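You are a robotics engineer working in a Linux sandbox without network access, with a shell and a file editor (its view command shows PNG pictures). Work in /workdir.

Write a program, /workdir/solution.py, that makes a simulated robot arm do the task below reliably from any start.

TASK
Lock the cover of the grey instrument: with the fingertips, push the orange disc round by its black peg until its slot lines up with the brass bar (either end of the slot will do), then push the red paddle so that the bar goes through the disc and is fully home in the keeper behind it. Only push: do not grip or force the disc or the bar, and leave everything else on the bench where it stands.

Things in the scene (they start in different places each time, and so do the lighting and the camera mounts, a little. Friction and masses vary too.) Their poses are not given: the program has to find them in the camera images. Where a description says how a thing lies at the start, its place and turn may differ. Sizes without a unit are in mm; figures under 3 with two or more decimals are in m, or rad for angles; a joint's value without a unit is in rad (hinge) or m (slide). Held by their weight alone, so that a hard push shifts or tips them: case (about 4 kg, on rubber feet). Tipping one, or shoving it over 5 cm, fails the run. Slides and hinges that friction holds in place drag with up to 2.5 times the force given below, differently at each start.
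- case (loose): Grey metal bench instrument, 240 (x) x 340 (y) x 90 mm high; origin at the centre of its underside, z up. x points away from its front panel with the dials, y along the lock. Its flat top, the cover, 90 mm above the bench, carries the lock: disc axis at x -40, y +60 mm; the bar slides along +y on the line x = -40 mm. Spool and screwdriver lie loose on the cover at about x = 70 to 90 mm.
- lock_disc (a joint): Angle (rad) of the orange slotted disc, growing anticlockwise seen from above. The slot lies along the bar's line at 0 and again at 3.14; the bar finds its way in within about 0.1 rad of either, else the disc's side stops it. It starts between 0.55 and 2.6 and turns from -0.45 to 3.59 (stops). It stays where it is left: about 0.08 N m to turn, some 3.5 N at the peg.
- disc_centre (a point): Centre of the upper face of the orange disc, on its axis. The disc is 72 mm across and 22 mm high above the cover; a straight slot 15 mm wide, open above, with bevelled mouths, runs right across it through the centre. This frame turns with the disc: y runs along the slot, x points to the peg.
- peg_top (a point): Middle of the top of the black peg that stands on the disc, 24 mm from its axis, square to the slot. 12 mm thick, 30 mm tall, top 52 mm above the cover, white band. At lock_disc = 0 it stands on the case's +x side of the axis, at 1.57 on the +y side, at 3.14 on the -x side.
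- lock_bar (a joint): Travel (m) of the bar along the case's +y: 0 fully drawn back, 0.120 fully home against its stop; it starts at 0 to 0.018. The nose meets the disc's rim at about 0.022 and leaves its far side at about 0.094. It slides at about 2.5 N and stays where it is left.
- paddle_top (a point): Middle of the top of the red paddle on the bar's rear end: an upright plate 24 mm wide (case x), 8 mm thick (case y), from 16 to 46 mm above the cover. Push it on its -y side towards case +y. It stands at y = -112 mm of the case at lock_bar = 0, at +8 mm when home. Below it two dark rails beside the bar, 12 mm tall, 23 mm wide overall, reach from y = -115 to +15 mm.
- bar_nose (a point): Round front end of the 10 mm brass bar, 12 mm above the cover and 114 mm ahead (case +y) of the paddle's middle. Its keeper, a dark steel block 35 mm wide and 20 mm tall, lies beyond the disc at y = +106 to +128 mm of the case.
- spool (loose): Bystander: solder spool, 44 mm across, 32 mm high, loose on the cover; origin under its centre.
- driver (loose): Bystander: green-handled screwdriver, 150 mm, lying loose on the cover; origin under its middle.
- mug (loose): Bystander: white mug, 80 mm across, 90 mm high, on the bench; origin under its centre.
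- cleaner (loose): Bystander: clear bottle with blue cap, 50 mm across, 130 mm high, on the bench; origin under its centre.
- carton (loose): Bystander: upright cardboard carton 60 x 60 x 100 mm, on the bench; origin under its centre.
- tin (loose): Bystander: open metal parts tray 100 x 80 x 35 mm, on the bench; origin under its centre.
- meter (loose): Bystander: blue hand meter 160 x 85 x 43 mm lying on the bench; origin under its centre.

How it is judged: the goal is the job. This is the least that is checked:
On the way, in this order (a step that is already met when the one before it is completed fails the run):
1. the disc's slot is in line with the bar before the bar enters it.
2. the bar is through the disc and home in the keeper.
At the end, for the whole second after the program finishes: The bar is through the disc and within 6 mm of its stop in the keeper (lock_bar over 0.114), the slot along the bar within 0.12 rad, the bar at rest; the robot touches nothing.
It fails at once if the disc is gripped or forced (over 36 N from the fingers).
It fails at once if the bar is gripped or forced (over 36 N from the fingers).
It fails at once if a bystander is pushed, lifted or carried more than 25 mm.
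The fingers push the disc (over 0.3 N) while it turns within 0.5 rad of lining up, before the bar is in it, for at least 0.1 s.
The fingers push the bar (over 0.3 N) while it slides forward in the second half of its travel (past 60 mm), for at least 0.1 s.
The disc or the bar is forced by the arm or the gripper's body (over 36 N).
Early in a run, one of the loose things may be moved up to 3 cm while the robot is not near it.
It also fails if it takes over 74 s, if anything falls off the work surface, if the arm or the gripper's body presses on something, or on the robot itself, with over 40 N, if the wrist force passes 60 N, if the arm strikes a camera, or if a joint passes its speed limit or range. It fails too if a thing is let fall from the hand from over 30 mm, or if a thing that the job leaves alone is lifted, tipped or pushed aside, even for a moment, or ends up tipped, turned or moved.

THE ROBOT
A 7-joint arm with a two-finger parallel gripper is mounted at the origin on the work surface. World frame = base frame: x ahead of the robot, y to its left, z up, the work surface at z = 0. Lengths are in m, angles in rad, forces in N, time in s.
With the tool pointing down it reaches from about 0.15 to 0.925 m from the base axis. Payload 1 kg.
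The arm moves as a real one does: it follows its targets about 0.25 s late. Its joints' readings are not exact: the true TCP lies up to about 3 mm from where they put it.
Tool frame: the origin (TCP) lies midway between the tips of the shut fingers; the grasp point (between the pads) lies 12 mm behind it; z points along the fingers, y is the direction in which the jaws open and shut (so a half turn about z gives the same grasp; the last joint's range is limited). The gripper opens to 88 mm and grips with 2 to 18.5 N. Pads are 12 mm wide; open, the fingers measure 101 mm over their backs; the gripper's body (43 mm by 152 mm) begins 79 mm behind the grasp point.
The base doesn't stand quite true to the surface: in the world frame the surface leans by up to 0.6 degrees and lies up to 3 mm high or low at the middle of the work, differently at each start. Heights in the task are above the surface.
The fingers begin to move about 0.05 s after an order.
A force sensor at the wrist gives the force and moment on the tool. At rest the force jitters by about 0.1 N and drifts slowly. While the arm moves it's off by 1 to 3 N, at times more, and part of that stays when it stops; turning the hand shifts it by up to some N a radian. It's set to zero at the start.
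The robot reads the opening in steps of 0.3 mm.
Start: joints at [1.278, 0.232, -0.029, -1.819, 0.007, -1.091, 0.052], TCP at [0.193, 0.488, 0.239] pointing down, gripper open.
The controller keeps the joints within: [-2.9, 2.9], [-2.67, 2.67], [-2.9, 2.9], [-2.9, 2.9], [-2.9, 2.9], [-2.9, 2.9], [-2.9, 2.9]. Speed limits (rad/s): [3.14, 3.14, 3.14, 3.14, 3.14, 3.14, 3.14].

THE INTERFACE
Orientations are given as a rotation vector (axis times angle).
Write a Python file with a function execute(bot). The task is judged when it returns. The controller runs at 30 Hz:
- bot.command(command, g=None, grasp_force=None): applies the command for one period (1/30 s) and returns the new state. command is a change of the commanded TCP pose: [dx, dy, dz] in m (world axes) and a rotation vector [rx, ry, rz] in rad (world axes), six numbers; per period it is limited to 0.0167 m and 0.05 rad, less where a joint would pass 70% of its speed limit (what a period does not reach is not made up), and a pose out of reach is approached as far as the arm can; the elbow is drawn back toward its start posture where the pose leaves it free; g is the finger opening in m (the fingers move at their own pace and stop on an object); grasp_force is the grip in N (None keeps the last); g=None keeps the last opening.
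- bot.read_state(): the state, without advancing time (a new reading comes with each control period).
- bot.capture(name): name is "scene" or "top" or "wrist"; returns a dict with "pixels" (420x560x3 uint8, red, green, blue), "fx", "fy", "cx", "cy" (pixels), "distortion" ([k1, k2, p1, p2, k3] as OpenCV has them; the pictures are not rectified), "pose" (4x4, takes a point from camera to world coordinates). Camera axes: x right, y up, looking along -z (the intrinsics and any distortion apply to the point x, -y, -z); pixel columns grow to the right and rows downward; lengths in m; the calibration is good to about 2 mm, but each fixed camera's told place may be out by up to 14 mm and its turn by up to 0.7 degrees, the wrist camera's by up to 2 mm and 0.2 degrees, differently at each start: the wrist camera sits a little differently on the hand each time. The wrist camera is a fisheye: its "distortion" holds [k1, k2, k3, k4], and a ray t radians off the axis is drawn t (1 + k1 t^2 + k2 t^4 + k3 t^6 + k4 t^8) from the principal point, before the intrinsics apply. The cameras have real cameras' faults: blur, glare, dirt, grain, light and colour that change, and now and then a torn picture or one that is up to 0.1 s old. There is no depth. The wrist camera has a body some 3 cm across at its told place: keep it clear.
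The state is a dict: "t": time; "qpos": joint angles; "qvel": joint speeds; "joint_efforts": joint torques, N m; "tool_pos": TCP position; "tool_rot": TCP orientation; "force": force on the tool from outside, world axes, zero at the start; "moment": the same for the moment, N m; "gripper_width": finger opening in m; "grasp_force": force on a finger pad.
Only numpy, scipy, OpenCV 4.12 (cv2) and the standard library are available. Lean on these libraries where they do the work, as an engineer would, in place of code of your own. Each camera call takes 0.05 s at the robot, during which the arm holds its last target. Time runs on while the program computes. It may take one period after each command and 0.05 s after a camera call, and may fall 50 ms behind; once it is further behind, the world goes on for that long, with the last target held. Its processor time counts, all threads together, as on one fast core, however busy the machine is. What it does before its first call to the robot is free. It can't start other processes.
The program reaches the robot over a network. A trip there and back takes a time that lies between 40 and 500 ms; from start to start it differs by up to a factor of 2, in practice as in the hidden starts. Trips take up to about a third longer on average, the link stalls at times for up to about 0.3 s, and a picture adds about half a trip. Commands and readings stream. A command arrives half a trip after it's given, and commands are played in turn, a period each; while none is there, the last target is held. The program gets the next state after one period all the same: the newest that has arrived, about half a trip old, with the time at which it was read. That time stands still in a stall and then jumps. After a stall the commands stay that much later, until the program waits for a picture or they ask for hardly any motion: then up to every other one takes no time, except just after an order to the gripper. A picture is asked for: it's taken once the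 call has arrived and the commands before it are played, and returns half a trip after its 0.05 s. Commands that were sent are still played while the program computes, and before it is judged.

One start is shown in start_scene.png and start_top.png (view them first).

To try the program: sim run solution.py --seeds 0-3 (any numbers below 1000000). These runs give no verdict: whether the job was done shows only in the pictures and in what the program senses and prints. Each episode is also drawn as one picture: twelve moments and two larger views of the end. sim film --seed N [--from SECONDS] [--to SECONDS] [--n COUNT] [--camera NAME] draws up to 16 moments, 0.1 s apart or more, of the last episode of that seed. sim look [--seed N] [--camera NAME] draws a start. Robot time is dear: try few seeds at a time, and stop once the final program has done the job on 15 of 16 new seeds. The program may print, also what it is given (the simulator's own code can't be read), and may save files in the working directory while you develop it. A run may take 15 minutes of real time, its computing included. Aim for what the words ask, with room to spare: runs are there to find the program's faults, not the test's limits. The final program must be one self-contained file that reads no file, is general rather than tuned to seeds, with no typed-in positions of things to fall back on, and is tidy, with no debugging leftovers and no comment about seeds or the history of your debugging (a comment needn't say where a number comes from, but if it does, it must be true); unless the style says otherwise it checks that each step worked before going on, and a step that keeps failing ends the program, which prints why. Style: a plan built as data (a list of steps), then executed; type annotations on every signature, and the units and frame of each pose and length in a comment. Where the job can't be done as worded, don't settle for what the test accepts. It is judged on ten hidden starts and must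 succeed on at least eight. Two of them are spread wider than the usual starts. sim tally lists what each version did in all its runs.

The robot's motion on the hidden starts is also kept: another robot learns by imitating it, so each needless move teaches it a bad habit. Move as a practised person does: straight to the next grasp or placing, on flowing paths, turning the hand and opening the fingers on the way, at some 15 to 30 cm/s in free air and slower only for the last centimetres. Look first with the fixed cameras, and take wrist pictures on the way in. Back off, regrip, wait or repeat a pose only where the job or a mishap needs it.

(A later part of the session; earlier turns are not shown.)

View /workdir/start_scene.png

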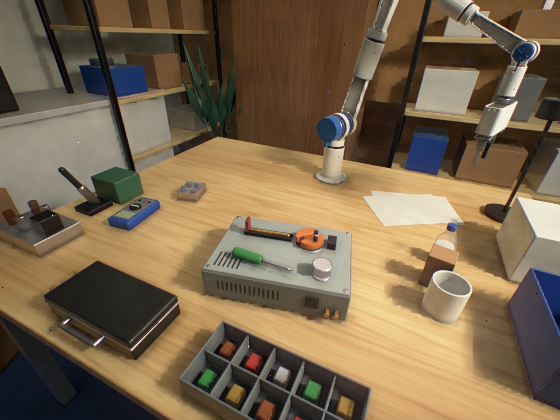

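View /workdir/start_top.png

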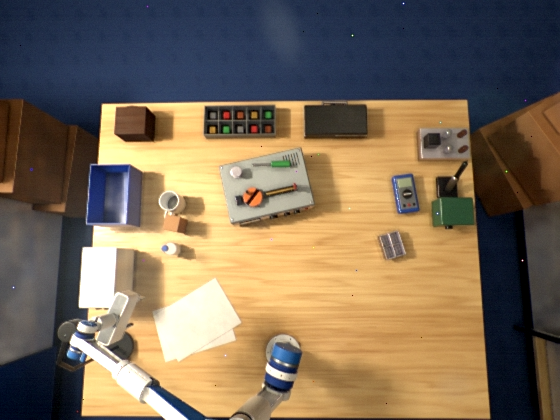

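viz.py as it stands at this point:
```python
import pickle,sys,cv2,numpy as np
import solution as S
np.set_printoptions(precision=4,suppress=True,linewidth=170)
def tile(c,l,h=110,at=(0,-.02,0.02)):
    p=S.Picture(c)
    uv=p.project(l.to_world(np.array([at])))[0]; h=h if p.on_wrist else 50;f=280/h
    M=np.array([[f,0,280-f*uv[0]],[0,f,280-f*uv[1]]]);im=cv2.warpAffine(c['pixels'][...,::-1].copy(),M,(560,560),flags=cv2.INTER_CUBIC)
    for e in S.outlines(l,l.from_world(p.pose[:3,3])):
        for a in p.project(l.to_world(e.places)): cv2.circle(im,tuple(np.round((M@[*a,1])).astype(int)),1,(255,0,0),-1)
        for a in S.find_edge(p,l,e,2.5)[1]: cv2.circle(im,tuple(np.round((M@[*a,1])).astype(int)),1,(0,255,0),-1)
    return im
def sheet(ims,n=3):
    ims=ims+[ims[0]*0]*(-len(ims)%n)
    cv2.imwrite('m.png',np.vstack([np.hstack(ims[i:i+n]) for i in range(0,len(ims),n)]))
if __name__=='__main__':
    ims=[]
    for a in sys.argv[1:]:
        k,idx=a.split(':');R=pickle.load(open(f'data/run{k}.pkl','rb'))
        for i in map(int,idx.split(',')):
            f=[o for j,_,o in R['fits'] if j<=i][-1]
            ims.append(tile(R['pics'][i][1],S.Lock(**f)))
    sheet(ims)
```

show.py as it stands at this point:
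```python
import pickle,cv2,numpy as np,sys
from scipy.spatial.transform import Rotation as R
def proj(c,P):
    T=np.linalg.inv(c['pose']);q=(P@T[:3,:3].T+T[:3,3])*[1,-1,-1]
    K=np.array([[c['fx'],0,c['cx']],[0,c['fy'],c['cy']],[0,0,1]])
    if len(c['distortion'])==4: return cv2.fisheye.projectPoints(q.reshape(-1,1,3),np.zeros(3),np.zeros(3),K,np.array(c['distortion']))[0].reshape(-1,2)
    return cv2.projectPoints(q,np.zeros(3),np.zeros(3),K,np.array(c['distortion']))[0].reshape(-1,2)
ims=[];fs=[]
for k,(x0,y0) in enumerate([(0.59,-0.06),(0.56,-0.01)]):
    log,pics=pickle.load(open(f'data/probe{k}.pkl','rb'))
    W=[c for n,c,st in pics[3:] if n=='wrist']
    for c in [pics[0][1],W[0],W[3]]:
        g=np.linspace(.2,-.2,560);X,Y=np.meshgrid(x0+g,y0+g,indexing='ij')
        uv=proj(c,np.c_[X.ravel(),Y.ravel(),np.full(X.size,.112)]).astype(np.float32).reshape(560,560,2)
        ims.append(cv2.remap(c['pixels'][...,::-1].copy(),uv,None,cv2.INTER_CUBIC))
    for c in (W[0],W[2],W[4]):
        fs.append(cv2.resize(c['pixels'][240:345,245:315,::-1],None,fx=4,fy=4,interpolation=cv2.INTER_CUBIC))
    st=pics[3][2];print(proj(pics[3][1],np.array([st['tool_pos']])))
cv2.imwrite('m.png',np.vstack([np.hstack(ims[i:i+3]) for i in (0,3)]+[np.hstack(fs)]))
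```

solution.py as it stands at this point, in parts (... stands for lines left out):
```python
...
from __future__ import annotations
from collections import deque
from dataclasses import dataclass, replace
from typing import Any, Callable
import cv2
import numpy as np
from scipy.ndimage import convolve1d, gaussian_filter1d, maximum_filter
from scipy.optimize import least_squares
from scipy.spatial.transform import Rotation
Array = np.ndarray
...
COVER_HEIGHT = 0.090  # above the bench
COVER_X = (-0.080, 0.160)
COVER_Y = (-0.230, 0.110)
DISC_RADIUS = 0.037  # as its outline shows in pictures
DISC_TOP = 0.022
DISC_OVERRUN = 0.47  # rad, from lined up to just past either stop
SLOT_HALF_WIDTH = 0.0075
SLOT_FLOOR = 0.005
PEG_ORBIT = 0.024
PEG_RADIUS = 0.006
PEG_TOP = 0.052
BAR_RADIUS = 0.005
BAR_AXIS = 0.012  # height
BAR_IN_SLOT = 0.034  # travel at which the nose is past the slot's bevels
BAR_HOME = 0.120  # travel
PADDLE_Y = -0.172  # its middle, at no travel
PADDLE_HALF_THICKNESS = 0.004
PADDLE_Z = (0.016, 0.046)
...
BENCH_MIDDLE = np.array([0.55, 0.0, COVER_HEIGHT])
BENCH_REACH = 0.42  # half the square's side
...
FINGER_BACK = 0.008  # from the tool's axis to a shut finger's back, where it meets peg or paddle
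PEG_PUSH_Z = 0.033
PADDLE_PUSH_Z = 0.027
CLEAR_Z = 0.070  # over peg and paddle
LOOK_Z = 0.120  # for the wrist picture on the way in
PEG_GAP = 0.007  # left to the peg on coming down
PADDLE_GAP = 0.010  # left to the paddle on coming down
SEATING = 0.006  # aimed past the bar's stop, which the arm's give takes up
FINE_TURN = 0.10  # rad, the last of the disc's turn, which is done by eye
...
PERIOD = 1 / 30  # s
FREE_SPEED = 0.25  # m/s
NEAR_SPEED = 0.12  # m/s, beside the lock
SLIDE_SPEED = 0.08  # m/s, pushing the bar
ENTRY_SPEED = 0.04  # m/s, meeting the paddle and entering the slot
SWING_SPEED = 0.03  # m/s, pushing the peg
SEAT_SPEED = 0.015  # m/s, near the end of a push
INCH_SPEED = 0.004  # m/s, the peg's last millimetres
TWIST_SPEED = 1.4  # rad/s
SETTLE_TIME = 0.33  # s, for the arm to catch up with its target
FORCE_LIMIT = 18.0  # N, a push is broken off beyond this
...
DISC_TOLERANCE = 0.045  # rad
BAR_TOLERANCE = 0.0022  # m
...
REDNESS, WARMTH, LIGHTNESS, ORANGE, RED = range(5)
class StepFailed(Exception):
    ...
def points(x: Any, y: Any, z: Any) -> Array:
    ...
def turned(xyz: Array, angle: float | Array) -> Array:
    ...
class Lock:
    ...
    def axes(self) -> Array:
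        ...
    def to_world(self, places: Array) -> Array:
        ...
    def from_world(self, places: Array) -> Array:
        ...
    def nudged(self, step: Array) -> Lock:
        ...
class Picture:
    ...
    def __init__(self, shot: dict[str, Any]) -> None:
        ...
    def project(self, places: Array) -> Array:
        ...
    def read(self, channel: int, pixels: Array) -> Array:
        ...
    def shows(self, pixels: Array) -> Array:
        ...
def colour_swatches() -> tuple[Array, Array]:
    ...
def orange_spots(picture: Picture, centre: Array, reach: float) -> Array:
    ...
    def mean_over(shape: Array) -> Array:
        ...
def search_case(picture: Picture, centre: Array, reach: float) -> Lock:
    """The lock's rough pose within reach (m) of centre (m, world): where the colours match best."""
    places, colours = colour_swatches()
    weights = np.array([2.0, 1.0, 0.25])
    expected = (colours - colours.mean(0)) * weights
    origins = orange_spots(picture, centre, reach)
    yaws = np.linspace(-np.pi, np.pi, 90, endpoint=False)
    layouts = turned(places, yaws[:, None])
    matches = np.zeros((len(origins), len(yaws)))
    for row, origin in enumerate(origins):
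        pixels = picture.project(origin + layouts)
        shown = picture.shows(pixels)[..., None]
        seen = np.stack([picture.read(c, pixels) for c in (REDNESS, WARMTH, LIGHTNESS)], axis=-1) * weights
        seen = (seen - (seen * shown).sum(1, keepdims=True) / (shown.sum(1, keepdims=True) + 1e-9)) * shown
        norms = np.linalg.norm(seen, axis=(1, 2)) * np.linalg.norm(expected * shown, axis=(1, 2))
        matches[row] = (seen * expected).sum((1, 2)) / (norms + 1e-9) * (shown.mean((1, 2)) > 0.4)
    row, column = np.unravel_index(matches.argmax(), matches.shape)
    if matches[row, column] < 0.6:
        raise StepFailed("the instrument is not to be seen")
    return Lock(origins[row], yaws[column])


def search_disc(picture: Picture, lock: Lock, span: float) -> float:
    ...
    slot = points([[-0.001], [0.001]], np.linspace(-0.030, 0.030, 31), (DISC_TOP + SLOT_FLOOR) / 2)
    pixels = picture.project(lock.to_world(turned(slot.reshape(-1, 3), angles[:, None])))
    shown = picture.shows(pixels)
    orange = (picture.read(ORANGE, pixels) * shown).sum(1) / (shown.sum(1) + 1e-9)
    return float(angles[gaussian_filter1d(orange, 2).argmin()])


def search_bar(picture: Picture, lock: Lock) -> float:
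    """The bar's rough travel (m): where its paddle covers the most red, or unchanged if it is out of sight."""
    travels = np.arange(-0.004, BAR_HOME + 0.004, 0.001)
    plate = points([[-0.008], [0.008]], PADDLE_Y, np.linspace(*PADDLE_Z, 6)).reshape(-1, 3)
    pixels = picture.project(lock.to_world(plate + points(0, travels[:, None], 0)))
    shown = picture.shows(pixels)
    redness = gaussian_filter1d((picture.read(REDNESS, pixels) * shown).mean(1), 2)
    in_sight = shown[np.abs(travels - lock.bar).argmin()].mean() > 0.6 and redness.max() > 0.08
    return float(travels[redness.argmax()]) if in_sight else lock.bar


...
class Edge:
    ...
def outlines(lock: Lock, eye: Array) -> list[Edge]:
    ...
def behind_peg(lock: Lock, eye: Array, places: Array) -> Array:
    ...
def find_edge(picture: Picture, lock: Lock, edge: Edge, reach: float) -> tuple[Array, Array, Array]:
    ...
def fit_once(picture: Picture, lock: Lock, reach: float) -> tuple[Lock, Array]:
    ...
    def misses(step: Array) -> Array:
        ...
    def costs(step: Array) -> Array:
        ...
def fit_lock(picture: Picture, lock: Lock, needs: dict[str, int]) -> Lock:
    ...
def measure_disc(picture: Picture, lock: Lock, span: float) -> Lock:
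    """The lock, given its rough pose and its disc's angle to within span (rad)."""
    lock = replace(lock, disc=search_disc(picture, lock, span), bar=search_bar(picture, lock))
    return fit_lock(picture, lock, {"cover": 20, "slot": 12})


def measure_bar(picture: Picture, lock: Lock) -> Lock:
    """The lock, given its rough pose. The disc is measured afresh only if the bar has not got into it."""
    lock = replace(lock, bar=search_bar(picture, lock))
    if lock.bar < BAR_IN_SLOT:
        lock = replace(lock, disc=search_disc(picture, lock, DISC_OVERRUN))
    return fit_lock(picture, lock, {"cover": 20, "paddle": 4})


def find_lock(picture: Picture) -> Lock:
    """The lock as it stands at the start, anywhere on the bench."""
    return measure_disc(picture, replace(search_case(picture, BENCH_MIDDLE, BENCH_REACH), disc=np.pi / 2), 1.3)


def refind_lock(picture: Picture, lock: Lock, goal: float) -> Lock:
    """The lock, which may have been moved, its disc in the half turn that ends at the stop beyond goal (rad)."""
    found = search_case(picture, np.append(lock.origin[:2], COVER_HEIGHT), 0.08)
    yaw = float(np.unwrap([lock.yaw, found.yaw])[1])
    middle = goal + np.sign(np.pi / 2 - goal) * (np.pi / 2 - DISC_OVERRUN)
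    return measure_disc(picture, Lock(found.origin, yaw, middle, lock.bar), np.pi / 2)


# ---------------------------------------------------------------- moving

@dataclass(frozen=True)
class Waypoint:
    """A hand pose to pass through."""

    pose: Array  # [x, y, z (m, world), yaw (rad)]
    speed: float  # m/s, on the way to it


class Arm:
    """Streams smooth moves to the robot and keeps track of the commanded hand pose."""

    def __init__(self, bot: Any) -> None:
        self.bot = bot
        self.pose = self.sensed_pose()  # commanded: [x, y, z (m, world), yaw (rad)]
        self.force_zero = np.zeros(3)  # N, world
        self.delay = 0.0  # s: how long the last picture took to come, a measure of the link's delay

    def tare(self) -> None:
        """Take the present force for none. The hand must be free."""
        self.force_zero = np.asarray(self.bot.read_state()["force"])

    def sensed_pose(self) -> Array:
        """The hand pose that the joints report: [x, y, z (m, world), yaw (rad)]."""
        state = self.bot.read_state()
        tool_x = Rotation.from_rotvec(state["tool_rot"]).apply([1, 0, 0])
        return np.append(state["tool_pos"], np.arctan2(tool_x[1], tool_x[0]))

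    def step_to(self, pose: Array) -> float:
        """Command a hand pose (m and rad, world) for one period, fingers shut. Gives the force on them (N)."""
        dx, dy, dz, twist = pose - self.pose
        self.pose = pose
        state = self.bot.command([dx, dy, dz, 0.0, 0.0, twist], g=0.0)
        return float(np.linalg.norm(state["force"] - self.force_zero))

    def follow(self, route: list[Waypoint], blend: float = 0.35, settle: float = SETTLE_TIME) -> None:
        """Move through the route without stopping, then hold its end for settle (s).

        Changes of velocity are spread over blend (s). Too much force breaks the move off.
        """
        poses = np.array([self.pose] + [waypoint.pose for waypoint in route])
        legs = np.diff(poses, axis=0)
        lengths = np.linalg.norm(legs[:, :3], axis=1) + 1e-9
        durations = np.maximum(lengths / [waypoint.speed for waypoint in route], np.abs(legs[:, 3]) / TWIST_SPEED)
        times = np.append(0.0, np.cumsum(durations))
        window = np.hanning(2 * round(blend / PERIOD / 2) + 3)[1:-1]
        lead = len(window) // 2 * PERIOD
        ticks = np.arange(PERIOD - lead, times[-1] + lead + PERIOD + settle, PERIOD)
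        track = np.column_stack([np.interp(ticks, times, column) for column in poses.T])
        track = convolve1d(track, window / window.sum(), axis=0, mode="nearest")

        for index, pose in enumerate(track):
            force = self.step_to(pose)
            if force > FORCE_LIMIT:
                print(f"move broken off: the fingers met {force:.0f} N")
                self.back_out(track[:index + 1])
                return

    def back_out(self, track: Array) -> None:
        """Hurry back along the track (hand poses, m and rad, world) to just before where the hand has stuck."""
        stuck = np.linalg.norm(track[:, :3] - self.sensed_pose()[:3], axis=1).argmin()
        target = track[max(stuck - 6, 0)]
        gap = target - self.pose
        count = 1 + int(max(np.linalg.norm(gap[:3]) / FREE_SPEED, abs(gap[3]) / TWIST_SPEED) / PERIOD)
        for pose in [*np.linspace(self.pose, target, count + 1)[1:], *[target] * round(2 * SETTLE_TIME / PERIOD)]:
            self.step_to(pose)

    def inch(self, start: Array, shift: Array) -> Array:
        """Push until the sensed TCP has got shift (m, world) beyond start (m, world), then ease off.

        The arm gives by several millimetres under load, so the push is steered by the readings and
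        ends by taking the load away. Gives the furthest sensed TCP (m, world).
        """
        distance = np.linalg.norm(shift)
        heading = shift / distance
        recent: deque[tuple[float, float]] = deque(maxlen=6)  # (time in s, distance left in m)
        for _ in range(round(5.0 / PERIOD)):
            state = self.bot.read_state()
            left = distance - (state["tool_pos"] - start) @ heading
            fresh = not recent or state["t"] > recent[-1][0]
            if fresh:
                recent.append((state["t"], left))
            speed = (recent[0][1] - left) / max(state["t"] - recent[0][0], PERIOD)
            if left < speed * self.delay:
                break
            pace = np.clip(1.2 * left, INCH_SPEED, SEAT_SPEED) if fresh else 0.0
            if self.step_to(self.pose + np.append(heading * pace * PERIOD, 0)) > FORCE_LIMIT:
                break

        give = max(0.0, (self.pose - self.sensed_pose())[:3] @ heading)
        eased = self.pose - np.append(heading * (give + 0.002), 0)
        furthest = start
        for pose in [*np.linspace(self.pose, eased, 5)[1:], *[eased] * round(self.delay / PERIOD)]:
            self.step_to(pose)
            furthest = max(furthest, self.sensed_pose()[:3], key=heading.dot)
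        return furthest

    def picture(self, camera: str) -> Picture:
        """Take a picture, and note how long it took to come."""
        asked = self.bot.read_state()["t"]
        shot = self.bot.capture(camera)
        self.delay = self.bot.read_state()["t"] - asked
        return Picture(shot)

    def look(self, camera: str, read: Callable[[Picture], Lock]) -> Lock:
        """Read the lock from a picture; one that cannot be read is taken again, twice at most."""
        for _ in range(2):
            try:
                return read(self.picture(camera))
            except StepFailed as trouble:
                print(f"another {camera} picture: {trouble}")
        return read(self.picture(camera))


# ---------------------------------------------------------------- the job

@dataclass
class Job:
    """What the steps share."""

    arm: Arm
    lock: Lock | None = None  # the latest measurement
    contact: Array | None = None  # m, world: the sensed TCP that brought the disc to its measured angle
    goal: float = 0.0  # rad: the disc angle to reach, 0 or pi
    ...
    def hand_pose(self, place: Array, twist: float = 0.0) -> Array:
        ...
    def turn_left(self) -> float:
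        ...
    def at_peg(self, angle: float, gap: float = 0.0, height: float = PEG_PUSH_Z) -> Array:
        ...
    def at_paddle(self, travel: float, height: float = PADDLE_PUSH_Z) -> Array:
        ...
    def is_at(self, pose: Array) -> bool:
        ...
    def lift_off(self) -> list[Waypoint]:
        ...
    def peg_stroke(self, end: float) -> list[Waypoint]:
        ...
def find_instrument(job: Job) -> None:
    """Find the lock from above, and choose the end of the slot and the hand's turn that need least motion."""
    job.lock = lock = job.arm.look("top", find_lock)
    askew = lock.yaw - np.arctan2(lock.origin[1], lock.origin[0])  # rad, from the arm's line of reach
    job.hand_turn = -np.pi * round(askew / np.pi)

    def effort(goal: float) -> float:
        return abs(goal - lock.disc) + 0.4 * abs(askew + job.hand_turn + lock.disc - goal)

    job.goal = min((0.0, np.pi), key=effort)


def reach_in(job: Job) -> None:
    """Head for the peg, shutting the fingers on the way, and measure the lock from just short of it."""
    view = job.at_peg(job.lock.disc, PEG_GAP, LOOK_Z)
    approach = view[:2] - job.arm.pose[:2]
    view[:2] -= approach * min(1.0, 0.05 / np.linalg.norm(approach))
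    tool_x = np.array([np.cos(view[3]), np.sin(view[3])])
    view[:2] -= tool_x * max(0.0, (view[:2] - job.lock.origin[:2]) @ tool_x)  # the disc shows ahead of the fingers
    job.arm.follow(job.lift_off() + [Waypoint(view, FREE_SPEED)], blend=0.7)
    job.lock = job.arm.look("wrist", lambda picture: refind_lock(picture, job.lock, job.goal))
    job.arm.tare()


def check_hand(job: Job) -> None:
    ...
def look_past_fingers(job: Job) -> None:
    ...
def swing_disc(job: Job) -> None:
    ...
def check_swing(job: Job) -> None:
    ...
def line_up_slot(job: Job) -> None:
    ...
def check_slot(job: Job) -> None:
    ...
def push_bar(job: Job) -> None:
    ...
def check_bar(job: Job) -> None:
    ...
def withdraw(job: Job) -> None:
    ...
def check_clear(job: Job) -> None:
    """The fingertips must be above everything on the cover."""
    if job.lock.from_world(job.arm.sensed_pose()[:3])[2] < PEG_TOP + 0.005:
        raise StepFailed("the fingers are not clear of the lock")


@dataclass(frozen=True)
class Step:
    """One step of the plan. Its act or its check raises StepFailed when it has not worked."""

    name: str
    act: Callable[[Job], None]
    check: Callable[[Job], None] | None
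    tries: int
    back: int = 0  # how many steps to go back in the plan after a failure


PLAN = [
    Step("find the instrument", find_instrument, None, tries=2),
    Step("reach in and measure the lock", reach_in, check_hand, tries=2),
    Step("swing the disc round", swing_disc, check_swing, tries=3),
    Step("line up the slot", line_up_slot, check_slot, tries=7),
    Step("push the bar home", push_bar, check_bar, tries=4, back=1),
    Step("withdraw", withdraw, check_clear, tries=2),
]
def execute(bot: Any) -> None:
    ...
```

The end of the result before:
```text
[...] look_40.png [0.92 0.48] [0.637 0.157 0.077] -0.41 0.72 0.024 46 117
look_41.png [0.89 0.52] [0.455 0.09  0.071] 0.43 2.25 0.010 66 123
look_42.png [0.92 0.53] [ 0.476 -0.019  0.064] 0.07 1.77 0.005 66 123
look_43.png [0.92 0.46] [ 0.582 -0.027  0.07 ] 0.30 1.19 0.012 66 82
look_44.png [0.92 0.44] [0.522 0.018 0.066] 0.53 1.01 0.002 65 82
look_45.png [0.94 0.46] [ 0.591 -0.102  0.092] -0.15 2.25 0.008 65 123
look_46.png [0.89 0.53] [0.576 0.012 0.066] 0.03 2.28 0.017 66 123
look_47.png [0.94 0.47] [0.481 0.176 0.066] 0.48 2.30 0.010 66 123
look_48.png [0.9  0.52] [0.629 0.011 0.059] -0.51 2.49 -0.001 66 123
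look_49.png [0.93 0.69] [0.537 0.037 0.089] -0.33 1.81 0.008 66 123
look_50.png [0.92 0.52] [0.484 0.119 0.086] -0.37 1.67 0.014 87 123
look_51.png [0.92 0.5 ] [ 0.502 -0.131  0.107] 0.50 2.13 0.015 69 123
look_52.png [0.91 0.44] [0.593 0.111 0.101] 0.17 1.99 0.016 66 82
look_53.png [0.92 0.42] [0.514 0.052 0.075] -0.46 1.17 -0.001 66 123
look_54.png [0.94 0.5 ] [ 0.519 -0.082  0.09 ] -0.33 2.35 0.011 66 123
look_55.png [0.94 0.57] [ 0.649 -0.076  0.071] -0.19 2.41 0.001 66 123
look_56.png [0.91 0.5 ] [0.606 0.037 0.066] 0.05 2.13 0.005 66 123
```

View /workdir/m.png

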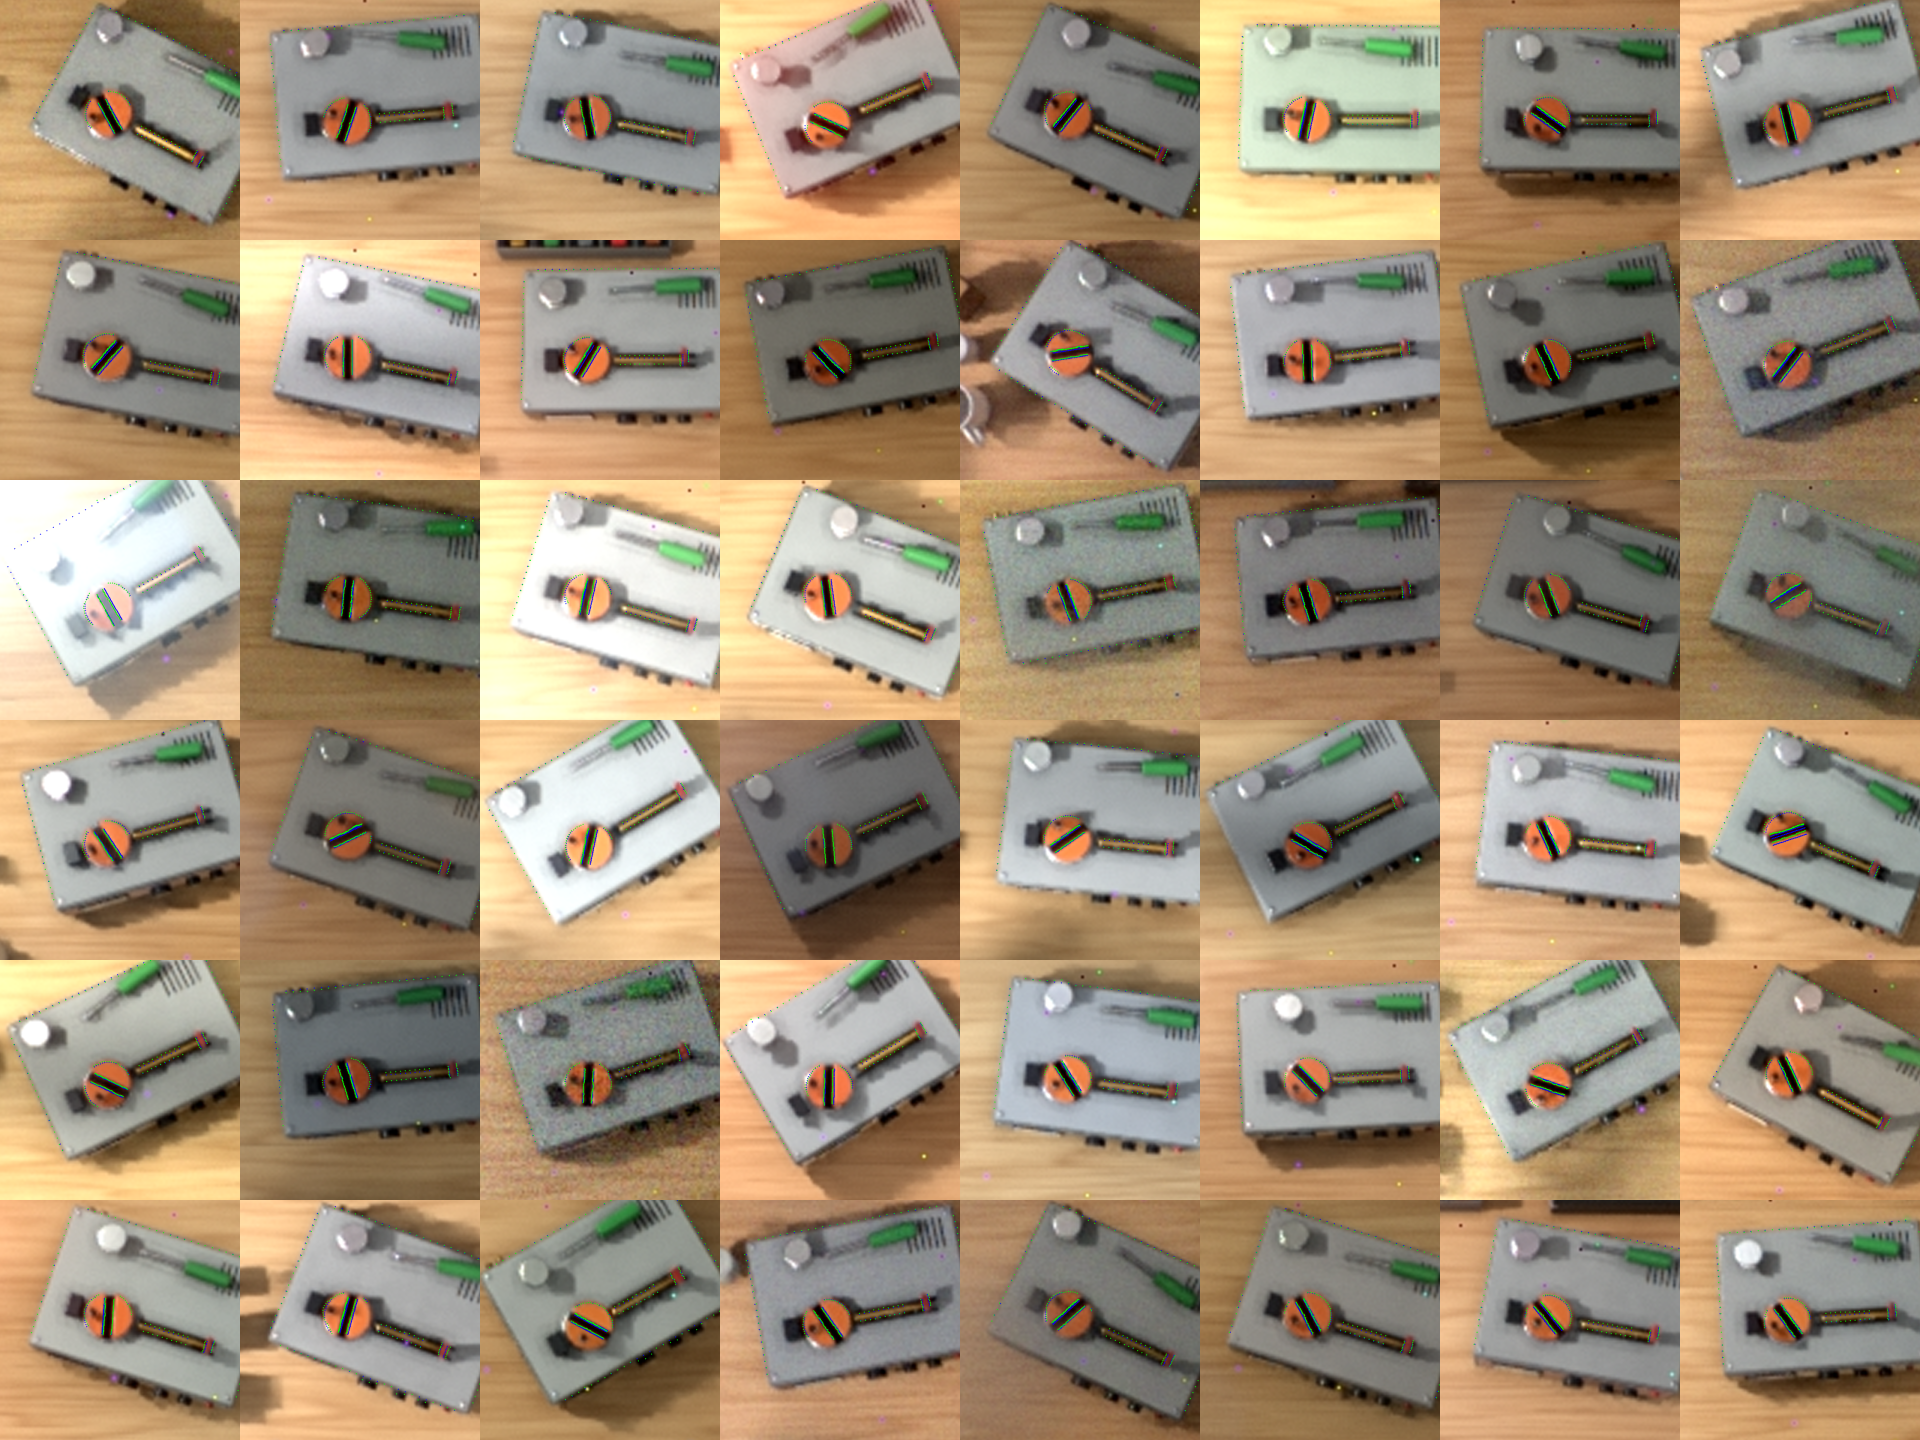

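```bash
cd /workdir; python3 - <<'E'
s=open('solution.py').read()
def rep(a,b):
    global s
    assert s.count(a)==1,(s.count(a),a)
    s=s.replace(a,b)
def between(a,b,new):
    global s
    i=s.index(a);j=s.index(b,i);s=s[:i]+new+s[j:]
rep("matches[row, column] < 0.6","matches[row, column] < 0.5")
rep('''def search_bar(picture: Picture, lock: Lock) -> float:
    """The bar's rough travel (m): where its paddle covers the most red, or unchanged if it is out of sight."""
    travels = np.arange(-0.004, BAR_HOME + 0.004, 0.001)''','''def search_bar(picture: Picture, lock: Lock, span: float) -> float:
    """The bar's rough travel (m), within span (m) of lock.bar: where its paddle, if in sight, covers the most red."""
    travels = np.arange(max(lock.bar - span, 0.0), min(lock.bar + span, BAR_HOME) + 0.001, 0.001)''')
rep("bar=search_bar(picture, lock))\n    return fit_lock(picture, lock, {\"cover\": 20, \"slot\"","bar=search_bar(picture, lock, 0.018))\n    return fit_lock(picture, lock, {\"cover\": 20, \"slot\"")
rep("bar=search_bar(picture, lock))\n    if","bar=search_bar(picture, lock, BAR_HOME))\n    if")
rep('''    return measure_disc(picture, replace(search_case(picture, BENCH_MIDDLE, BENCH_REACH), disc=np.pi / 2), 1.3)
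''','''    lock = measure_disc(picture, replace(search_case(picture, BENCH_MIDDLE, BENCH_REACH), disc=np.pi / 2), 1.3)
    return replace(lock, origin=np.append(lock.origin[:2], COVER_HEIGHT))  # a fixed camera judges height poorly
''')
rep("search_case(picture, np.append(lock.origin[:2], COVER_HEIGHT), 0.08)","search_case(picture, lock.origin, 0.08)")
rep('''    job.lock = lock = job.arm.look("top", find_lock)
''','''    try:
        lock = job.arm.look("top", find_lock)
    except StepFailed as trouble:
        print(f"trying the scene camera: {trouble}")
        lock = job.arm.look("scene", find_lock)
    job.lock = lock
''')
between('    view = job.at_peg(job.lock.disc, PEG_GAP, LOOK_Z)','    job.arm.follow(job.lift_off() + [Waypoint(view','''    view = job.at_peg(job.lock.disc, PEG_GAP, LOOK_Z)
    approach = view[:2] - job.arm.pose[:2]
    view[:2] -= approach * 0.05 / max(np.linalg.norm(approach), 0.05)
    # Keep the disc ahead of the fingers; a repeated look stands further back, to get out of glare.
    tool_x = np.array([np.cos(view[3]), np.sin(view[3])])
    view[:2] -= tool_x * max(0.0, (view[:2] - job.lock.origin[:2]) @ tool_x + 0.03 * min(job.views, 3))
    job.views += 1
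''')
rep("    goal: float = 0.0","    views: int = 0  # how often the hand has gone to look from above\n    goal: float = 0.0")
rep("reach_in, check_hand, tries=2)","reach_in, check_hand, tries=4)")
open('solution.py','w').write(s)
E
cat > t6.py <<'E'
from viz import *
for k in (0,1):
    log,pics=pickle.load(open(f'data/probe{k}.pkl','rb'))
    for i in (0,1):
        try: print(pics[i][0],S.find_lock(S.Picture(pics[i][1])))
        except S.StepFailed as e: print(e)
E
python3 t6.py; sed -n '1,80p;330,700p' solution.py; awk 'length>120{print FILENAME": "FNR}' solution.py
```

```text
top Lock(origin=array([ 0.6012, -0.0211,  0.09  ]), yaw=np.float64(-0.5414523588306253), disc=np.float64(2.1957544796306117), bar=np.float64(0.015492993772315142), lean=(np.float64(-8.211674587241595e-05), np.float64(0.00032155153669839276)))
scene Lock(origin=array([ 0.5595, -0.0388,  0.09  ]), yaw=np.float64(-0.5327846430277361), disc=np.float64(2.249267113414847), bar=np.float64(0.009157089231314228), lean=(np.float64(0.0010961699460340871), np.float64(-0.0005856350853937098)))
top Lock(origin=array([0.5805, 0.1083, 0.09  ]), yaw=np.float64(-0.4480655160774171), disc=np.float64(1.7746904898767217), bar=np.float64(0.01523929347919533), lean=(np.float64(-0.00034827083185247685), np.float64(5.697326272347767e-05)))
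scene Lock(origin=array([0.5534, 0.1115, 0.09  ]), yaw=np.float64(-0.42812077939922066), disc=np.float64(1.784257725734444), bar=np.float64(0.03600439255680901), lean=(np.float64(0.001960459672901217), np.float64(-0.00015282728706248134)))
"""Lock the instrument's cover: push the disc round by its peg, then push the bar home by its paddle.

The top camera finds the instrument, and the wrist camera measures the lock by fitting a model of
its outlines. The fingers stay shut and push with their backs. Each push is checked in a picture.

Units: m, rad, N, s, px. Frames:
  world  the robot's base frame.
  lock   the case's axes, with the origin on the cover under the disc's axis.
A hand pose is [x, y, z, yaw]: the TCP (m, world) and the heading of the tool's x axis (rad, from
world x), with the fingers pointing down. The wrist camera sits on the tool's +x side.
"""
from __future__ import annotations

from collections import deque
from dataclasses import dataclass, replace
from typing import Any, Callable

import cv2
import numpy as np
from scipy.ndimage import convolve1d, gaussian_filter1d, maximum_filter
from scipy.optimize import least_squares
from scipy.spatial.transform import Rotation

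Array = np.ndarray

# The instrument (m, lock frame).
COVER_HEIGHT = 0.090  # above the bench
COVER_X = (-0.080, 0.160)
COVER_Y = (-0.230, 0.110)
DISC_RADIUS = 0.037  # as its outline shows in pictures
DISC_TOP = 0.022
DISC_OVERRUN = 0.47  # rad, from lined up to just past either stop
SLOT_HALF_WIDTH = 0.0075
SLOT_FLOOR = 0.005
PEG_ORBIT = 0.024
PEG_RADIUS = 0.006
PEG_TOP = 0.052
BAR_RADIUS = 0.005
BAR_AXIS = 0.012  # height
BAR_IN_SLOT = 0.034  # travel at which the nose is past the slot's bevels
BAR_HOME = 0.120  # travel
PADDLE_Y = -0.172  # its middle, at no travel
PADDLE_HALF_THICKNESS = 0.004
PADDLE_Z = (0.016, 0.046)

# Where the instrument is searched for: a square over the arm's reach (m, world).
BENCH_MIDDLE = np.array([0.55, 0.0, COVER_HEIGHT])
BENCH_REACH = 0.42  # half the square's side

# The fingertips (m; heights in the lock frame).
FINGER_BACK = 0.008  # from the tool's axis to a shut finger's back, where it meets peg or paddle
PEG_PUSH_Z = 0.033
PADDLE_PUSH_Z = 0.027
CLEAR_Z = 0.070  # over peg and paddle
LOOK_Z = 0.120  # for the wrist picture on the way in
PEG_GAP = 0.007  # left to the peg on coming down
PADDLE_GAP = 0.010  # left to the paddle on coming down
SEATING = 0.006  # aimed past the bar's stop, which the arm's give takes up
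FINE_TURN = 0.10  # rad, the last of the disc's turn, which is done by eye

# Motion.
PERIOD = 1 / 30  # s
FREE_SPEED = 0.25  # m/s
NEAR_SPEED = 0.12  # m/s, beside the lock
SLIDE_SPEED = 0.08  # m/s, pushing the bar
ENTRY_SPEED = 0.04  # m/s, meeting the paddle and entering the slot
SWING_SPEED = 0.03  # m/s, pushing the peg
SEAT_SPEED = 0.015  # m/s, near the end of a push
INCH_SPEED = 0.004  # m/s, the peg's last millimetres
TWIST_SPEED = 1.4  # rad/s
SETTLE_TIME = 0.33  # s, for the arm to catch up with its target
FORCE_LIMIT = 18.0  # N, a push is broken off beyond this

# What counts as done.
DISC_TOLERANCE = 0.045  # rad
BAR_TOLERANCE = 0.0022  # m

# The colour channels of a Picture: two ratios, log brightness, and two differences.
REDNESS, WARMTH, LIGHTNESS, ORANGE, RED = range(5)

    # The unknowns are a step as in Lock.nudged (m and rad), then the shifts of the slot's edges (px).
    slack = np.array([0.02, 0.02, 0.004, 0.002, 0.002, 0.2, 0.3, 0.02] + [2.0] * shifting.shape[1])
    preferred = np.zeros(len(slack))
    preferred[3:5] = np.negative(lock.lean)

    def misses(step: Array) -> Array:
        """How far (px) each point lies from its outline."""
        moved = turned(places, (parts == "slot") * step[6]) + points(0, (parts == "paddle") * step[7], 0)
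        return ((picture.project(lock.nudged(step).to_world(moved)) - found) * normals).sum(1) + shifting @ step[8:]

    def costs(step: Array) -> Array:
        """The misses under a Cauchy loss, and a weak pull towards a level case and no change."""
        scale, miss = reach / 5, misses(step)
        robust = scale * np.sign(miss) * np.sqrt(np.log1p((miss / scale) ** 2))
        return np.concatenate([robust, 0.5 * (step - preferred) / slack])

    best = least_squares(costs, np.zeros(len(slack)), x_scale=slack, max_nfev=15, ftol=1e-4).x
    return lock.nudged(best), parts[np.abs(misses(best)) < 1.2]


def fit_lock(picture: Picture, lock: Lock, needs: dict[str, int]) -> Lock:
    """Fit the lock to the picture, coarse to fine. needs is the least count of fitting points for each part."""
    for reach in (6.0, 4.0, 3.0) if picture.on_wrist else (3.0, 2.0):  # px
        lock, fitting = fit_once(picture, lock, reach)
    for part, count in needs.items():
        if (fitting == part).sum() < count:
            raise StepFailed(f"the {part} does not show clearly")
    return lock


def measure_disc(picture: Picture, lock: Lock, span: float) -> Lock:
    """The lock, given its rough pose and its disc's angle to within span (rad)."""
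    lock = replace(lock, disc=search_disc(picture, lock, span), bar=search_bar(picture, lock, 0.018))
    return fit_lock(picture, lock, {"cover": 20, "slot": 12})


def measure_bar(picture: Picture, lock: Lock) -> Lock:
    """The lock, given its rough pose. The disc is measured afresh only if the bar has not got into it."""
    lock = replace(lock, bar=search_bar(picture, lock, BAR_HOME))
    if lock.bar < BAR_IN_SLOT:
        lock = replace(lock, disc=search_disc(picture, lock, DISC_OVERRUN))
    return fit_lock(picture, lock, {"cover": 20, "paddle": 4})


def find_lock(picture: Picture) -> Lock:
    """The lock as it stands at the start, anywhere on the bench."""
    lock = measure_disc(picture, replace(search_case(picture, BENCH_MIDDLE, BENCH_REACH), disc=np.pi / 2), 1.3)
    return replace(lock, origin=np.append(lock.origin[:2], COVER_HEIGHT))  # a fixed camera judges height poorly


def refind_lock(picture: Picture, lock: Lock, goal: float) -> Lock:
    """The lock, which may have been moved, its disc in the half turn that ends at the stop beyond goal (rad)."""
    found = search_case(picture, lock.origin, 0.08)
    yaw = float(np.unwrap([lock.yaw, found.yaw])[1])
    middle = goal + np.sign(np.pi / 2 - goal) * (np.pi / 2 - DISC_OVERRUN)
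    return measure_disc(picture, Lock(found.origin, yaw, middle, lock.bar), np.pi / 2)


# ---------------------------------------------------------------- moving

@dataclass(frozen=True)
class Waypoint:
    """A hand pose to pass through."""

    pose: Array  # [x, y, z (m, world), yaw (rad)]
    speed: float  # m/s, on the way to it


class Arm:
    """Streams smooth moves to the robot and keeps track of the commanded hand pose."""

    def __init__(self, bot: Any) -> None:
        self.bot = bot
        self.pose = self.sensed_pose()  # commanded: [x, y, z (m, world), yaw (rad)]
        self.force_zero = np.zeros(3)  # N, world
        self.delay = 0.0  # s: how long the last picture took to come, a measure of the link's delay

    def tare(self) -> None:
        """Take the present force for none. The hand must be free."""
        self.force_zero = np.asarray(self.bot.read_state()["force"])

    def sensed_pose(self) -> Array:
        """The hand pose that the joints report: [x, y, z (m, world), yaw (rad)]."""
        state = self.bot.read_state()
        tool_x = Rotation.from_rotvec(state["tool_rot"]).apply([1, 0, 0])
        return np.append(state["tool_pos"], np.arctan2(tool_x[1], tool_x[0]))

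    def step_to(self, pose: Array) -> float:
        """Command a hand pose (m and rad, world) for one period, fingers shut. Gives the force on them (N)."""
        dx, dy, dz, twist = pose - self.pose
        self.pose = pose
        state = self.bot.command([dx, dy, dz, 0.0, 0.0, twist], g=0.0)
        return float(np.linalg.norm(state["force"] - self.force_zero))

    def follow(self, route: list[Waypoint], blend: float = 0.35, settle: float = SETTLE_TIME) -> None:
        """Move through the route without stopping, then hold its end for settle (s).

        Changes of velocity are spread over blend (s). Too much force breaks the move off.
        """
        poses = np.array([self.pose] + [waypoint.pose for waypoint in route])
        legs = np.diff(poses, axis=0)
        lengths = np.linalg.norm(legs[:, :3], axis=1) + 1e-9
        durations = np.maximum(lengths / [waypoint.speed for waypoint in route], np.abs(legs[:, 3]) / TWIST_SPEED)
        times = np.append(0.0, np.cumsum(durations))
        window = np.hanning(2 * round(blend / PERIOD / 2) + 3)[1:-1]
        lead = len(window) // 2 * PERIOD
        ticks = np.arange(PERIOD - lead, times[-1] + lead + PERIOD + settle, PERIOD)
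        track = np.column_stack([np.interp(ticks, times, column) for column in poses.T])
        track = convolve1d(track, window / window.sum(), axis=0, mode="nearest")

        for index, pose in enumerate(track):
            force = self.step_to(pose)
            if force > FORCE_LIMIT:
                print(f"move broken off: the fingers met {force:.0f} N")
                self.back_out(track[:index + 1])
                return

    def back_out(self, track: Array) -> None:
        """Hurry back along the track (hand poses, m and rad, world) to just before where the hand has stuck."""
        stuck = np.linalg.norm(track[:, :3] - self.sensed_pose()[:3], axis=1).argmin()
        target = track[max(stuck - 6, 0)]
        gap = target - self.pose
        count = 1 + int(max(np.linalg.norm(gap[:3]) / FREE_SPEED, abs(gap[3]) / TWIST_SPEED) / PERIOD)
        for pose in [*np.linspace(self.pose, target, count + 1)[1:], *[target] * round(2 * SETTLE_TIME / PERIOD)]:
            self.step_to(pose)

    def inch(self, start: Array, shift: Array) -> Array:
        """Push until the sensed TCP has got shift (m, world) beyond start (m, world), then ease off.

        The arm gives by several millimetres under load, so the push is steered by the readings and
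        ends by taking the load away. Gives the furthest sensed TCP (m, world).
        """
        distance = np.linalg.norm(shift)
        heading = shift / distance
        recent: deque[tuple[float, float]] = deque(maxlen=6)  # (time in s, distance left in m)
        for _ in range(round(5.0 / PERIOD)):
            state = self.bot.read_state()
            left = distance - (state["tool_pos"] - start) @ heading
            fresh = not recent or state["t"] > recent[-1][0]
            if fresh:
                recent.append((state["t"], left))
            speed = (recent[0][1] - left) / max(state["t"] - recent[0][0], PERIOD)
            if left < speed * self.delay:
                break
            pace = np.clip(1.2 * left, INCH_SPEED, SEAT_SPEED) if fresh else 0.0
            if self.step_to(self.pose + np.append(heading * pace * PERIOD, 0)) > FORCE_LIMIT:
                break

        give = max(0.0, (self.pose - self.sensed_pose())[:3] @ heading)
        eased = self.pose - np.append(heading * (give + 0.002), 0)
        furthest = start
        for pose in [*np.linspace(self.pose, eased, 5)[1:], *[eased] * round(self.delay / PERIOD)]:
            self.step_to(pose)
            furthest = max(furthest, self.sensed_pose()[:3], key=heading.dot)
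        return furthest

    def picture(self, camera: str) -> Picture:
        """Take a picture, and note how long it took to come."""
        asked = self.bot.read_state()["t"]
        shot = self.bot.capture(camera)
        self.delay = self.bot.read_state()["t"] - asked
        return Picture(shot)

    def look(self, camera: str, read: Callable[[Picture], Lock]) -> Lock:
        """Read the lock from a picture; one that cannot be read is taken again, twice at most."""
        for _ in range(2):
            try:
                return read(self.picture(camera))
            except StepFailed as trouble:
                print(f"another {camera} picture: {trouble}")
        return read(self.picture(camera))


# ---------------------------------------------------------------- the job

@dataclass
class Job:
    """What the steps share."""

    arm: Arm
    lock: Lock | None = None  # the latest measurement
    contact: Array | None = None  # m, world: the sensed TCP that brought the disc to its measured angle
    views: int = 0  # how often the hand has gone to look from above
    goal: float = 0.0  # rad: the disc angle to reach, 0 or pi
    hand_turn: float = 0.0  # rad: the hand's yaw from the case's x at that angle, a multiple of pi

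    def hand_pose(self, place: Array, twist: float = 0.0) -> Array:
        """The hand pose (world) with the TCP at place (m, lock frame), twist (rad) off square to the case."""
        return np.append(self.lock.to_world(place), self.lock.yaw + self.hand_turn + twist)

    def turn_left(self) -> float:
        """How far the disc has still to turn (rad, anticlockwise)."""
        return self.goal - self.lock.disc

    def at_peg(self, angle: float, gap: float = 0.0, height: float = PEG_PUSH_Z) -> Array:
        """The hand pose (world) that meets the peg at the disc's angle (rad) to push it towards the goal.

        It stands back from the peg by gap (m), at height (m, lock frame).
        """
        behind = np.sign(self.turn_left()) * (PEG_RADIUS + FINGER_BACK + gap)
        return self.hand_pose(turned(points(PEG_ORBIT, -behind, height), angle), angle - self.goal)

    def at_paddle(self, travel: float, height: float = PADDLE_PUSH_Z) -> Array:
        """The hand pose (world) that meets the paddle at the bar's travel (m), at height (m, lock frame)."""
        return self.hand_pose(points(0, PADDLE_Y + travel - PADDLE_HALF_THICKNESS - FINGER_BACK, height))

    def is_at(self, pose: Array) -> bool:
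        """Whether the fingers are at a pushing pose (world), or near enough to push on from there."""
        return bool(np.linalg.norm(self.arm.sensed_pose()[:3] - pose[:3]) < 0.008)

    def lift_off(self) -> list[Waypoint]:
        """The way up from among the lock's parts, easing back from whatever was pushed last."""
        place = self.lock.from_world(self.arm.sensed_pose()[:3])
        if place[2] > CLEAR_Z - 0.008:
            return []
        parts = np.array([turned(points(PEG_ORBIT, 0, place[2]), self.lock.disc),
                          points(place[0], PADDLE_Y + self.lock.bar, place[2])])
        away = min(place - parts, key=np.linalg.norm)
        away /= np.linalg.norm(away)
        eased, risen = place + 0.006 * away + [0, 0, 0.002], points(*(place + 0.010 * away)[:2], CLEAR_Z)
        return [Waypoint(np.append(self.lock.to_world(spot), self.arm.pose[3]), speed)
                for spot, speed in ((eased, SLIDE_SPEED), (risen, NEAR_SPEED))]

    def peg_stroke(self, end: float) -> list[Waypoint]:
        """The way down behind the peg and round with it to the disc's angle end (rad), the hand turning along."""
        down = [Waypoint(self.at_peg(self.lock.disc, PEG_GAP, CLEAR_Z), NEAR_SPEED),
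                Waypoint(self.at_peg(self.lock.disc, PEG_GAP), SLIDE_SPEED)]
        arc = [Waypoint(self.at_peg(angle), SEAT_SPEED if abs(end - angle) < FINE_TURN else SWING_SPEED)
               for angle in np.linspace(self.lock.disc, end, 30)]
        return self.lift_off() + down + arc


def find_instrument(job: Job) -> None:
    """Find the lock from above, and choose the end of the slot and the hand's turn that need least motion."""
    try:
        lock = job.arm.look("top", find_lock)
    except StepFailed as trouble:
        print(f"trying the scene camera: {trouble}")
        lock = job.arm.look("scene", find_lock)
    job.lock = lock
    askew = lock.yaw - np.arctan2(lock.origin[1], lock.origin[0])  # rad, from the arm's line of reach
    job.hand_turn = -np.pi * round(askew / np.pi)

    def effort(goal: float) -> float:
        return abs(goal - lock.disc) + 0.4 * abs(askew + job.hand_turn + lock.disc - goal)

    job.goal = min((0.0, np.pi), key=effort)


def reach_in(job: Job) -> None:
    """Head for the peg, shutting the fingers on the way, and measure the lock from just short of it."""
    view = job.at_peg(job.lock.disc, PEG_GAP, LOOK_Z)
    approach = view[:2] - job.arm.pose[:2]
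    view[:2] -= approach * 0.05 / max(np.linalg.norm(approach), 0.05)
    # Keep the disc ahead of the fingers; a repeated look stands further back, to get out of glare.
    tool_x = np.array([np.cos(view[3]), np.sin(view[3])])
    view[:2] -= tool_x * max(0.0, (view[:2] - job.lock.origin[:2]) @ tool_x + 0.03 * min(job.views, 3))
    job.views += 1
    job.arm.follow(job.lift_off() + [Waypoint(view, FREE_SPEED)], blend=0.7)
    job.lock = job.arm.look("wrist", lambda picture: refind_lock(picture, job.lock, job.goal))
    job.arm.tare()


def check_hand(job: Job) -> None:
    """The hand must be where it was sent, with its fingers shut."""
    off = np.linalg.norm(job.arm.sensed_pose()[:3] - job.arm.pose[:3])
    if off > 0.012:
        job.arm.pose = np.append(job.arm.sensed_pose()[:3], job.arm.pose[3])
        raise StepFailed(f"the hand is {1000 * off:.0f} mm from where it was sent")
    if job.arm.bot.read_state()["gripper_width"] > 0.003:
        raise StepFailed("the fingers have not shut")


def look_past_fingers(job: Job) -> None:
    """Measure the disc with the fingers still at the peg or, failing that, from above."""
    x, y, _ = job.lock.from_world(job.arm.sensed_pose()[:3])
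    pushed_to = np.arctan2(y, x) + np.sign(job.turn_left()) * np.arctan2(PEG_RADIUS + FINGER_BACK, PEG_ORBIT)
    expected = replace(job.lock, disc=float(np.unwrap([job.goal, pushed_to])[1]))
    try:
        job.lock = job.arm.look("wrist", lambda picture: measure_disc(picture, expected, 0.3))
    except StepFailed as trouble:
        print(f"looking from above: {trouble}")
        reach_in(job)


def swing_disc(job: Job) -> None:
    """Push the peg most of the way round."""
    if abs(job.turn_left()) < 2 * FINE_TURN:
        return
    job.arm.follow(job.peg_stroke(job.goal - np.sign(job.turn_left()) * FINE_TURN), settle=0.45)
    look_past_fingers(job)
    job.contact = job.arm.sensed_pose()[:3]


def check_swing(job: Job) -> None:
    """The disc must have come along with the fingers."""
    if abs(job.turn_left()) > 0.8:
        raise StepFailed(f"the disc has {abs(job.turn_left()):.2f} rad still to go")


def line_up_slot(job: Job) -> None:
    """Push the peg on by what the last picture shows to be left."""
    if abs(job.turn_left()) < DISC_TOLERANCE or job.lock.bar > BAR_IN_SLOT:
        return
    touch = job.at_peg(job.lock.disc)
    if not job.is_at(touch):
        job.arm.follow(job.peg_stroke(job.lock.disc))
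        job.contact = touch[:3]
    now, lined_up = job.lock.to_world(turned(points(PEG_ORBIT, 0, 0), np.array([job.lock.disc, job.goal])))
    job.contact = job.arm.inch(job.contact, lined_up - now)
    look_past_fingers(job)


def check_slot(job: Job) -> None:
    """The slot must lie along the bar."""
    if abs(job.turn_left()) > DISC_TOLERANCE and job.lock.bar <= BAR_IN_SLOT:
        raise StepFailed(f"the slot is {-job.turn_left():+.3f} rad off the bar's line")


def push_bar(job: Job) -> None:
    """Hop over to behind the paddle and slide it home: gently into the slot, and gently up to the stop."""
    travel = job.lock.bar
    if job.is_at(job.at_paddle(travel)):
        give = (job.arm.pose - job.at_paddle(travel))[:3] @ job.lock.axes()[:, 1]
        route, seating = [], max(SEATING, give + 0.002)
    else:
        travel, seating = travel - PADDLE_GAP, SEATING
        route = job.lift_off() + [Waypoint(job.at_paddle(travel + 0.015, CLEAR_Z + 0.005), FREE_SPEED),
                                  Waypoint(job.at_paddle(travel - 0.002, CLEAR_Z - 0.010), NEAR_SPEED),
                                  Waypoint(job.at_paddle(travel), SLIDE_SPEED)]
    stages = [(BAR_IN_SLOT + ENTRY_SPEED * SETTLE_TIME, ENTRY_SPEED),
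              (BAR_HOME - 0.004, SLIDE_SPEED), (BAR_HOME + seating, SEAT_SPEED)]
    job.arm.follow(route + [Waypoint(job.at_paddle(end), speed) for end, speed in stages if end > travel])
    pushed_to = (job.arm.sensed_pose() - job.at_paddle(0.0))[:3] @ job.lock.axes()[:, 1]
    job.lock = replace(job.lock, bar=float(np.clip(pushed_to, job.lock.bar, BAR_HOME)))
    job.lock = job.arm.look("wrist", lambda picture: measure_bar(picture, job.lock))


def check_bar(job: Job) -> None:
    """The bar must be at its stop."""
    if job.lock.bar < BAR_HOME - BAR_TOLERANCE:
        raise StepFailed(f"the bar is {1000 * (BAR_HOME - job.lock.bar):.1f} mm short of home")


def withdraw(job: Job) -> None:
    """Lift the fingers clear of the lock."""
    route = job.lift_off()
    if route:
        job.arm.follow(route + [Waypoint(route[-1].pose + [0, 0, 0.025, 0], NEAR_SPEED)])


def check_clear(job: Job) -> None:
    """The fingertips must be above everything on the cover."""
    if job.lock.from_world(job.arm.sensed_pose()[:3])[2] < PEG_TOP + 0.005:
        raise StepFailed("the fingers are not clear of the lock")


@dataclass(frozen=True)
class Step:
    """One step of the plan. Its act or its check raises StepFailed when it has not worked."""

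    name: str
    act: Callable[[Job], None]
    check: Callable[[Job], None] | None
    tries: int
    back: int = 0  # how many steps to go back in the plan after a failure


PLAN = [
    Step("find the instrument", find_instrument, None, tries=2),
    Step("reach in and measure the lock", reach_in, check_hand, tries=4),
solution.py: 729
```

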